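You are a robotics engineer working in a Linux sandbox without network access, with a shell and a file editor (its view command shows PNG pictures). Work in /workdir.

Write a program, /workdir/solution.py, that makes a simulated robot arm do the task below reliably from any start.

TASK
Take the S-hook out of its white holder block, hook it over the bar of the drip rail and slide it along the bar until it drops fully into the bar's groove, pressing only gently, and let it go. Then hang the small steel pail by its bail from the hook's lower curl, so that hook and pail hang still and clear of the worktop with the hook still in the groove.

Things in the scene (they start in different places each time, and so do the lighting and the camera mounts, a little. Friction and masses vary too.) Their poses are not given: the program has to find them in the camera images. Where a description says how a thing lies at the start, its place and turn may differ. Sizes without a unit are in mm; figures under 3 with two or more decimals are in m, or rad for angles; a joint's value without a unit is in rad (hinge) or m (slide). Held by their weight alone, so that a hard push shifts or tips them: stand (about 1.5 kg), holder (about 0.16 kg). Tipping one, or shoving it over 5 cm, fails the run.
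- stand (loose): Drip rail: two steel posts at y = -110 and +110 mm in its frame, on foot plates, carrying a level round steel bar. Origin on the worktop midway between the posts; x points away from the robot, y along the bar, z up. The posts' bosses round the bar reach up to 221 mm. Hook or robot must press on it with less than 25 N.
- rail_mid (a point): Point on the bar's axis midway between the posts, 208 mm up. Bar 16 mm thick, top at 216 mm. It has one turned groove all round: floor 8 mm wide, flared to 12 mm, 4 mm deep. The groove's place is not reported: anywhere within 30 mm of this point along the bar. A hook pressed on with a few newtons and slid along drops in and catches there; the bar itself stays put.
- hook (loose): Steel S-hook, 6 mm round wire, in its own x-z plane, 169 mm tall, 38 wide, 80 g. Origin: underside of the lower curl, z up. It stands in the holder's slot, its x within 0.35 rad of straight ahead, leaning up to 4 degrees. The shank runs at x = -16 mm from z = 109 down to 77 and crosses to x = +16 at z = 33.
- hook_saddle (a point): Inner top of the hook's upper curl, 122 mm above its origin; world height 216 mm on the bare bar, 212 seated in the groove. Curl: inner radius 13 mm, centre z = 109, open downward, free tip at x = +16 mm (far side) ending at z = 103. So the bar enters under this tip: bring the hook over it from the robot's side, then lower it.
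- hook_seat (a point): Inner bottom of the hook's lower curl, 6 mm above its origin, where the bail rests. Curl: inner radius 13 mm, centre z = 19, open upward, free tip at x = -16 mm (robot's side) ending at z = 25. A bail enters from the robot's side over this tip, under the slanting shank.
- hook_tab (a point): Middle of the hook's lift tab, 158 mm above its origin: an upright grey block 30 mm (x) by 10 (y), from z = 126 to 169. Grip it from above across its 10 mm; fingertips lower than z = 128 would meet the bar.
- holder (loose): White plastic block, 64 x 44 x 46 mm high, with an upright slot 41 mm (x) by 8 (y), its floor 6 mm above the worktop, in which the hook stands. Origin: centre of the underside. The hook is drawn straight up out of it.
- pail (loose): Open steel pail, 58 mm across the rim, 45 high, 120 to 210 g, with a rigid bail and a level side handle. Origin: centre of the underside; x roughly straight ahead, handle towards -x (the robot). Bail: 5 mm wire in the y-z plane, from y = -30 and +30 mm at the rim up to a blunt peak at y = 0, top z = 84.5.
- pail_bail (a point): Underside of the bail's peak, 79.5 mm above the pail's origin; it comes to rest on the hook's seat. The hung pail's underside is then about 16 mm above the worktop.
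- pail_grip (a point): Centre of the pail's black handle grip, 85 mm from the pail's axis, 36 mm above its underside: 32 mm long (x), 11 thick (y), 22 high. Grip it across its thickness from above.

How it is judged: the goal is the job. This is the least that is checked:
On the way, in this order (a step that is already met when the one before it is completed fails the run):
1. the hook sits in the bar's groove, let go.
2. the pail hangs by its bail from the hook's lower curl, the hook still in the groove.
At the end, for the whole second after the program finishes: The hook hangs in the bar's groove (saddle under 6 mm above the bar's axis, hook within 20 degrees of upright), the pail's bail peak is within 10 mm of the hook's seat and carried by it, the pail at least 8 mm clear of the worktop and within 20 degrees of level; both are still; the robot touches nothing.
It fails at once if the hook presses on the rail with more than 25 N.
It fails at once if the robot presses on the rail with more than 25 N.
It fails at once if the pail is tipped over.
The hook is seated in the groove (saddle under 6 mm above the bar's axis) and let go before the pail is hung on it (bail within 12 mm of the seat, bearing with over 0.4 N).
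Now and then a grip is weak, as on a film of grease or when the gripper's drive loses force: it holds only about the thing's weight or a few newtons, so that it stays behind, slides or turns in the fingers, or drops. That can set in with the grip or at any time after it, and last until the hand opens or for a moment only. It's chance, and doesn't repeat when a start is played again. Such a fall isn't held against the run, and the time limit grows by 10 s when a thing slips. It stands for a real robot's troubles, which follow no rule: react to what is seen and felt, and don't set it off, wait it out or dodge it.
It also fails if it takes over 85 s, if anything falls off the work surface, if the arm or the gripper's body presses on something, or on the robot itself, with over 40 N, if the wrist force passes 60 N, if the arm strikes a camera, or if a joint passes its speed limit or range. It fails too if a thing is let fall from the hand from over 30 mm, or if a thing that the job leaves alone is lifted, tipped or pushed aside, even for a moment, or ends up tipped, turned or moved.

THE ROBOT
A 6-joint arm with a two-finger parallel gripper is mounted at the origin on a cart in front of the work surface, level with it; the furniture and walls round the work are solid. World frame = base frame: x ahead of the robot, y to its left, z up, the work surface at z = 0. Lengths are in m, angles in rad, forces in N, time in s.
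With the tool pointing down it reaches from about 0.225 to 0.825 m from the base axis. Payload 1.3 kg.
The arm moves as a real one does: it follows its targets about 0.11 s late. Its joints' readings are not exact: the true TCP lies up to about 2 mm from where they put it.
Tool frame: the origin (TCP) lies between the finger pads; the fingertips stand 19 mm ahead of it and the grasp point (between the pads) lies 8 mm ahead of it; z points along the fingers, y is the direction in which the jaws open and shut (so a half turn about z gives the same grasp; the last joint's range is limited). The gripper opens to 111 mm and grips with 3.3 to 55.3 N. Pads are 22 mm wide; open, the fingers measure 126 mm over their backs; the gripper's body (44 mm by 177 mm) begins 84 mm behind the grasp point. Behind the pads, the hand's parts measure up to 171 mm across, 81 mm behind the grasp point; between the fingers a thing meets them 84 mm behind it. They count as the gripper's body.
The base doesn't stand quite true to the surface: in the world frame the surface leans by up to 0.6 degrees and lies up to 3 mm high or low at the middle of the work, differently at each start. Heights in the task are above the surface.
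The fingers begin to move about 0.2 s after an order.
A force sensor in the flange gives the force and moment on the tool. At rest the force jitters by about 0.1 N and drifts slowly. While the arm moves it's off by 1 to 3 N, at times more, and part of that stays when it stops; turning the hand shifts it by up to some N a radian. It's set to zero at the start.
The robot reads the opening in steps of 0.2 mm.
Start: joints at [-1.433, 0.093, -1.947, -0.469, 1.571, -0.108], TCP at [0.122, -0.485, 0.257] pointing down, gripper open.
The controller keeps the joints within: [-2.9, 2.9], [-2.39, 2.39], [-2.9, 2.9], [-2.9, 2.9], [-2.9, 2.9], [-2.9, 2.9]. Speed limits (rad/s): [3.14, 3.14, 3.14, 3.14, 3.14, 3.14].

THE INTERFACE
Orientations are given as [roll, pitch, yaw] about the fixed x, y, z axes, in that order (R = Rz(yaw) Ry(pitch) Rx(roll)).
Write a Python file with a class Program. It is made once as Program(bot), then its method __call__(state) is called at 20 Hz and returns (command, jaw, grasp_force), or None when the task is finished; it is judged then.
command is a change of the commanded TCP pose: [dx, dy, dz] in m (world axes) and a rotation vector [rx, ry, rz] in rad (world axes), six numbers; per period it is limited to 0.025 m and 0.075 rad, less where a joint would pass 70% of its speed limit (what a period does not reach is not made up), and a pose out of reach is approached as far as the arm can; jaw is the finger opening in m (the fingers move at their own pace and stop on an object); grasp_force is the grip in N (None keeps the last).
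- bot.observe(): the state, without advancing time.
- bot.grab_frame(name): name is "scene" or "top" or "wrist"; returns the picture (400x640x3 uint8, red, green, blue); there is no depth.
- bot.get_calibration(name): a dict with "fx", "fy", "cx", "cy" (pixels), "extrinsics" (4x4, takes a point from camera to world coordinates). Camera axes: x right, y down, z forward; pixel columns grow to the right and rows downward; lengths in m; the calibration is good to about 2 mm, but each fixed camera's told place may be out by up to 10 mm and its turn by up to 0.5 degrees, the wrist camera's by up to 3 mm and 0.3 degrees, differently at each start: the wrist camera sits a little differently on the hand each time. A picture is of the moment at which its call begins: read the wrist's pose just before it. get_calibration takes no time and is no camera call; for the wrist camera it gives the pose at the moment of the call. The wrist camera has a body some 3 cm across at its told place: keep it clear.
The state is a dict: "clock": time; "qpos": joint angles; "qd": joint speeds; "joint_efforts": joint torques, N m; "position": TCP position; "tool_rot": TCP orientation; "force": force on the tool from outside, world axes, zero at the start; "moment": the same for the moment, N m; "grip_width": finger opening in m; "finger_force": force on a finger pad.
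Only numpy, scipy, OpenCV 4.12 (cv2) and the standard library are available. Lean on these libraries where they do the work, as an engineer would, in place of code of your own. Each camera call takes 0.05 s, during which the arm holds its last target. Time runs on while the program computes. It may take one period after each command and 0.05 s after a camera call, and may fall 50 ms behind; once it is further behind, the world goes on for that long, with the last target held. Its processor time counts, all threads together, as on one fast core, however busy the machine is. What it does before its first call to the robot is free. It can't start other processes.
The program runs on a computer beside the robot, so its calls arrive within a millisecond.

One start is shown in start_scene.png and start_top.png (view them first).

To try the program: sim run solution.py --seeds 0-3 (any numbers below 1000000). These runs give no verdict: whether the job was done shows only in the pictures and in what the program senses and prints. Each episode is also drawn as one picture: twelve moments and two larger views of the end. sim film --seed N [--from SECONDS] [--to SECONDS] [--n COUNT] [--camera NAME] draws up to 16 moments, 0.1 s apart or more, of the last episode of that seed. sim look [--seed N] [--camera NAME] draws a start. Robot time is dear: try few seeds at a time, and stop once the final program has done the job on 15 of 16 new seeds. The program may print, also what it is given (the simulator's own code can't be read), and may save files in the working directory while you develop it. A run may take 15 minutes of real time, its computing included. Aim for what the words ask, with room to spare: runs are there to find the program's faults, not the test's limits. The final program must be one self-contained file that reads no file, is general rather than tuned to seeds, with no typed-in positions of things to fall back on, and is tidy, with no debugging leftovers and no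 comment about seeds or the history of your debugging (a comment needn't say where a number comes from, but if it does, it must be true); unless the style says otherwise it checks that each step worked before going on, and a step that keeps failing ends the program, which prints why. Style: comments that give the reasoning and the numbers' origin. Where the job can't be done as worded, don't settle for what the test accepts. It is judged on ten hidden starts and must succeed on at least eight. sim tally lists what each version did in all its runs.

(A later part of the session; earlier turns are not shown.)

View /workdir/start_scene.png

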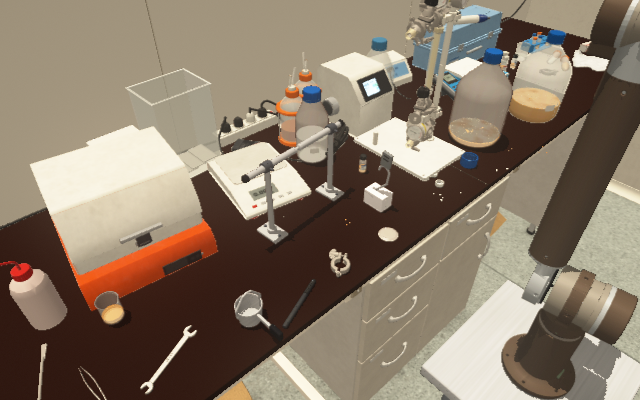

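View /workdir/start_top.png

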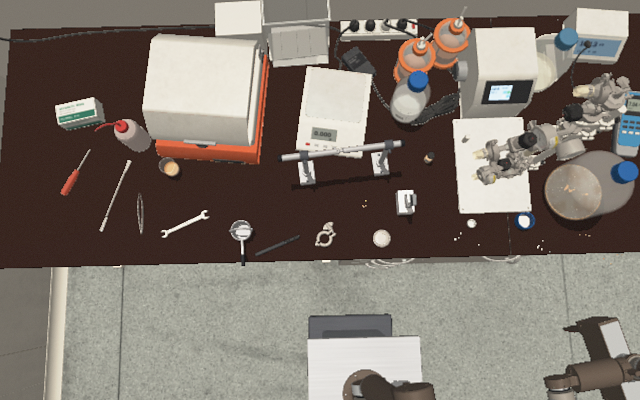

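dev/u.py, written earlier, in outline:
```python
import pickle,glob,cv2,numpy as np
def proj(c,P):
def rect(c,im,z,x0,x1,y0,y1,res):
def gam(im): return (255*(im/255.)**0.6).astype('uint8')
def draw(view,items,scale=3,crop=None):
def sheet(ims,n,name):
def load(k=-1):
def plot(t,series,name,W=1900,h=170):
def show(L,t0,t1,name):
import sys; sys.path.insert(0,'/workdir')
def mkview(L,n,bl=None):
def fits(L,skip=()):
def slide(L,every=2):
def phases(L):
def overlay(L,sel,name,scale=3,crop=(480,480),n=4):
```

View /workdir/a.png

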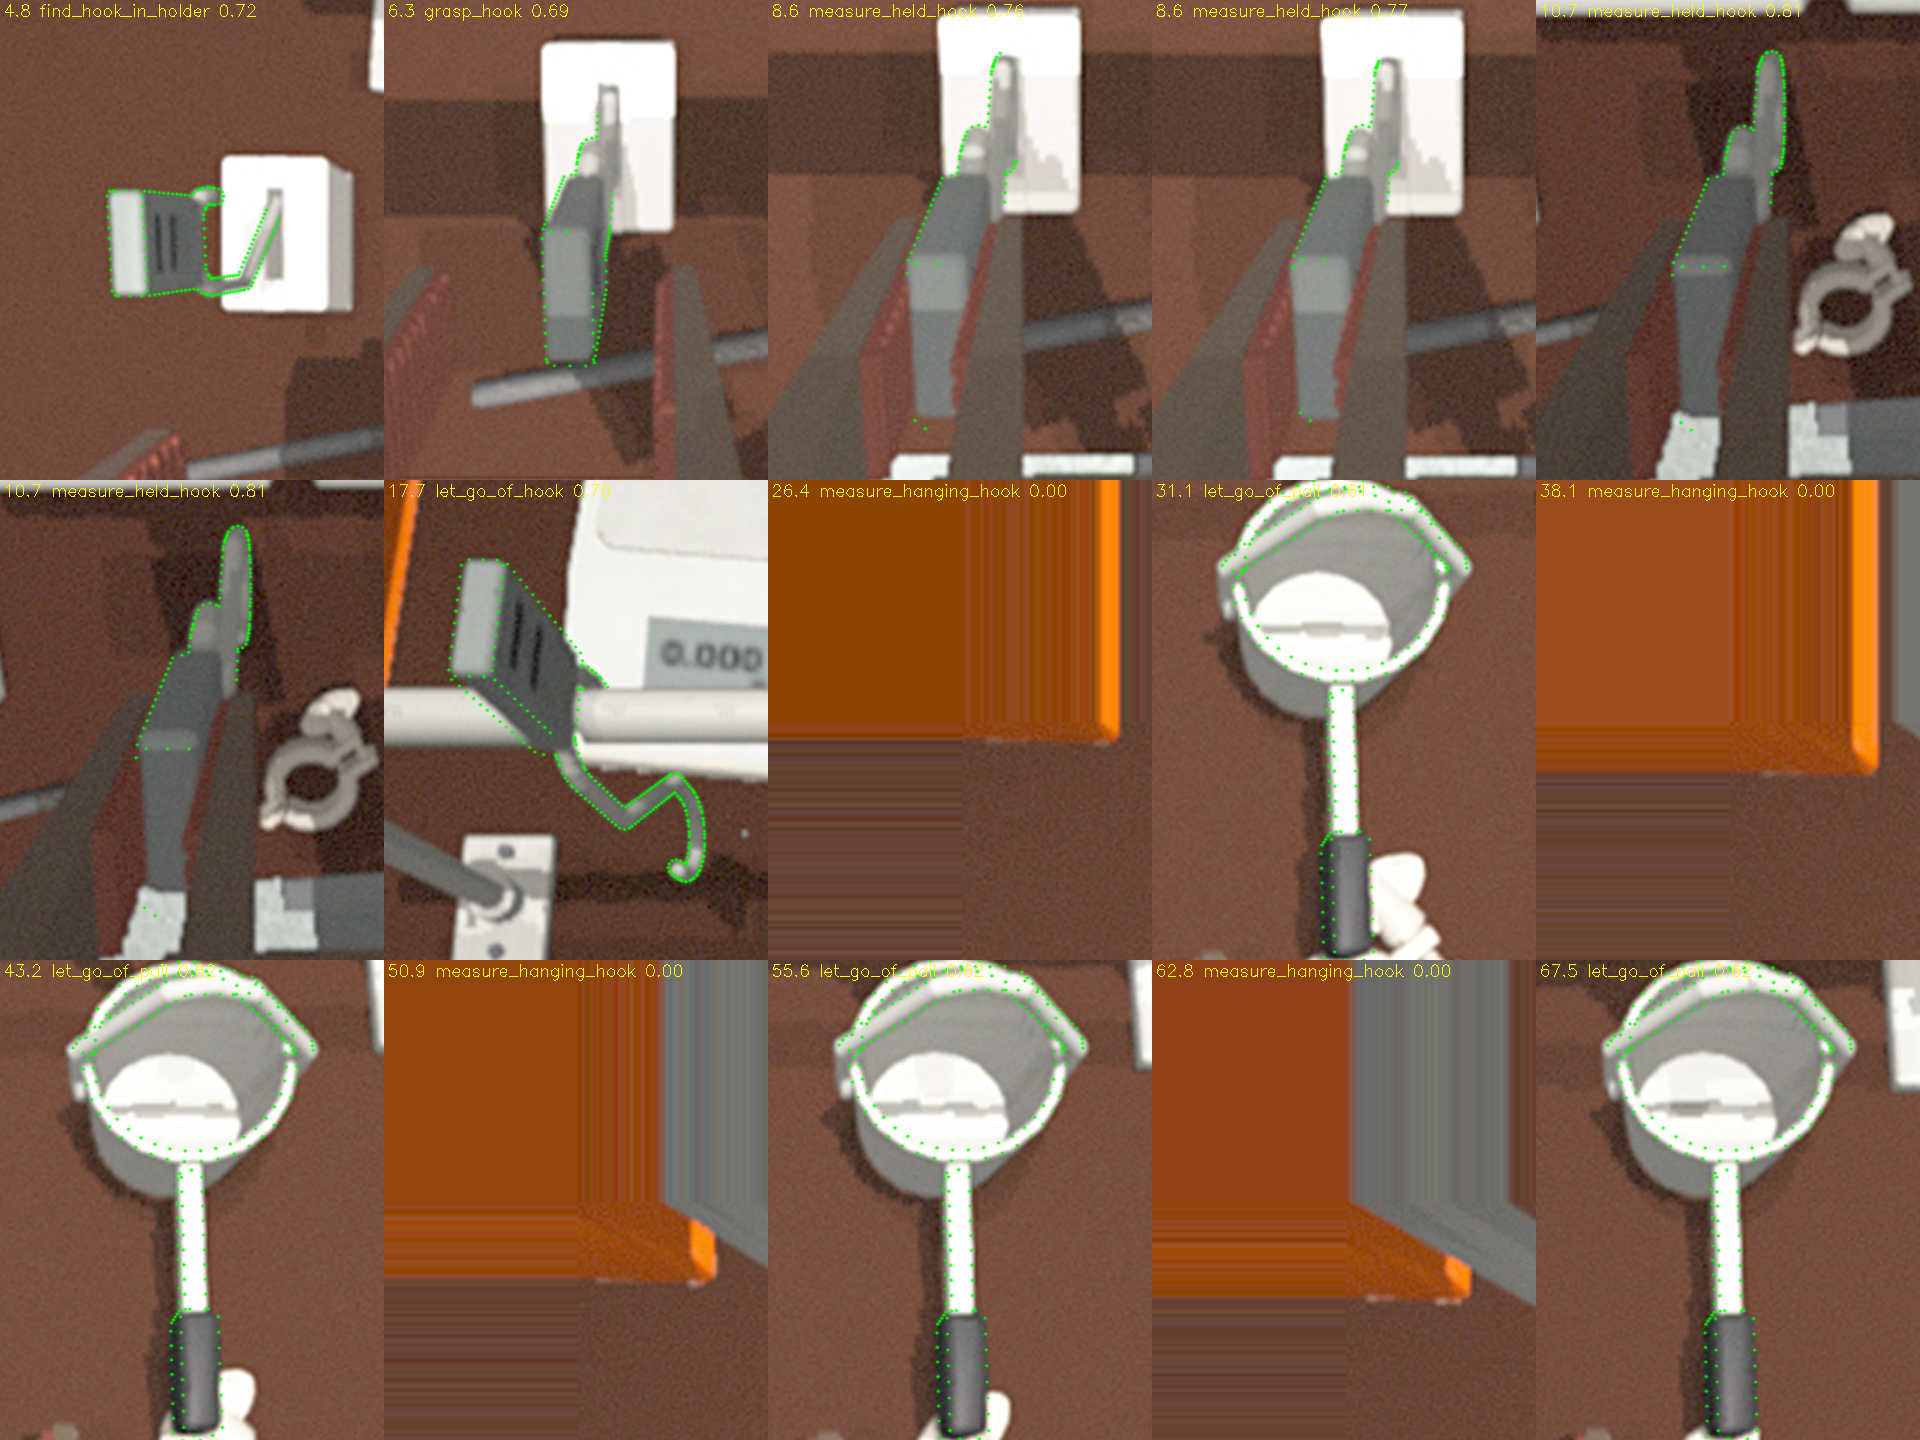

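```bash
cd /workdir; sim film --seed 6 --from 7.8 --to 12.3 --n 16 --camera scene; cd dev; python3 -c "
from u import *
L=load('9325.71');overlay(L,lambda f:f[2]=='HOOK','../a.png',n=4,crop=(480,480));show(L,5,14,'../b.png')"; ls -t ../pics | head -3
```

View /workdir/a.png

View /workdir/b.png

```text
picture: /workdir/pics/part_0_6.png
part_0_6.png
film_32_7.png
film_32_6.png
```

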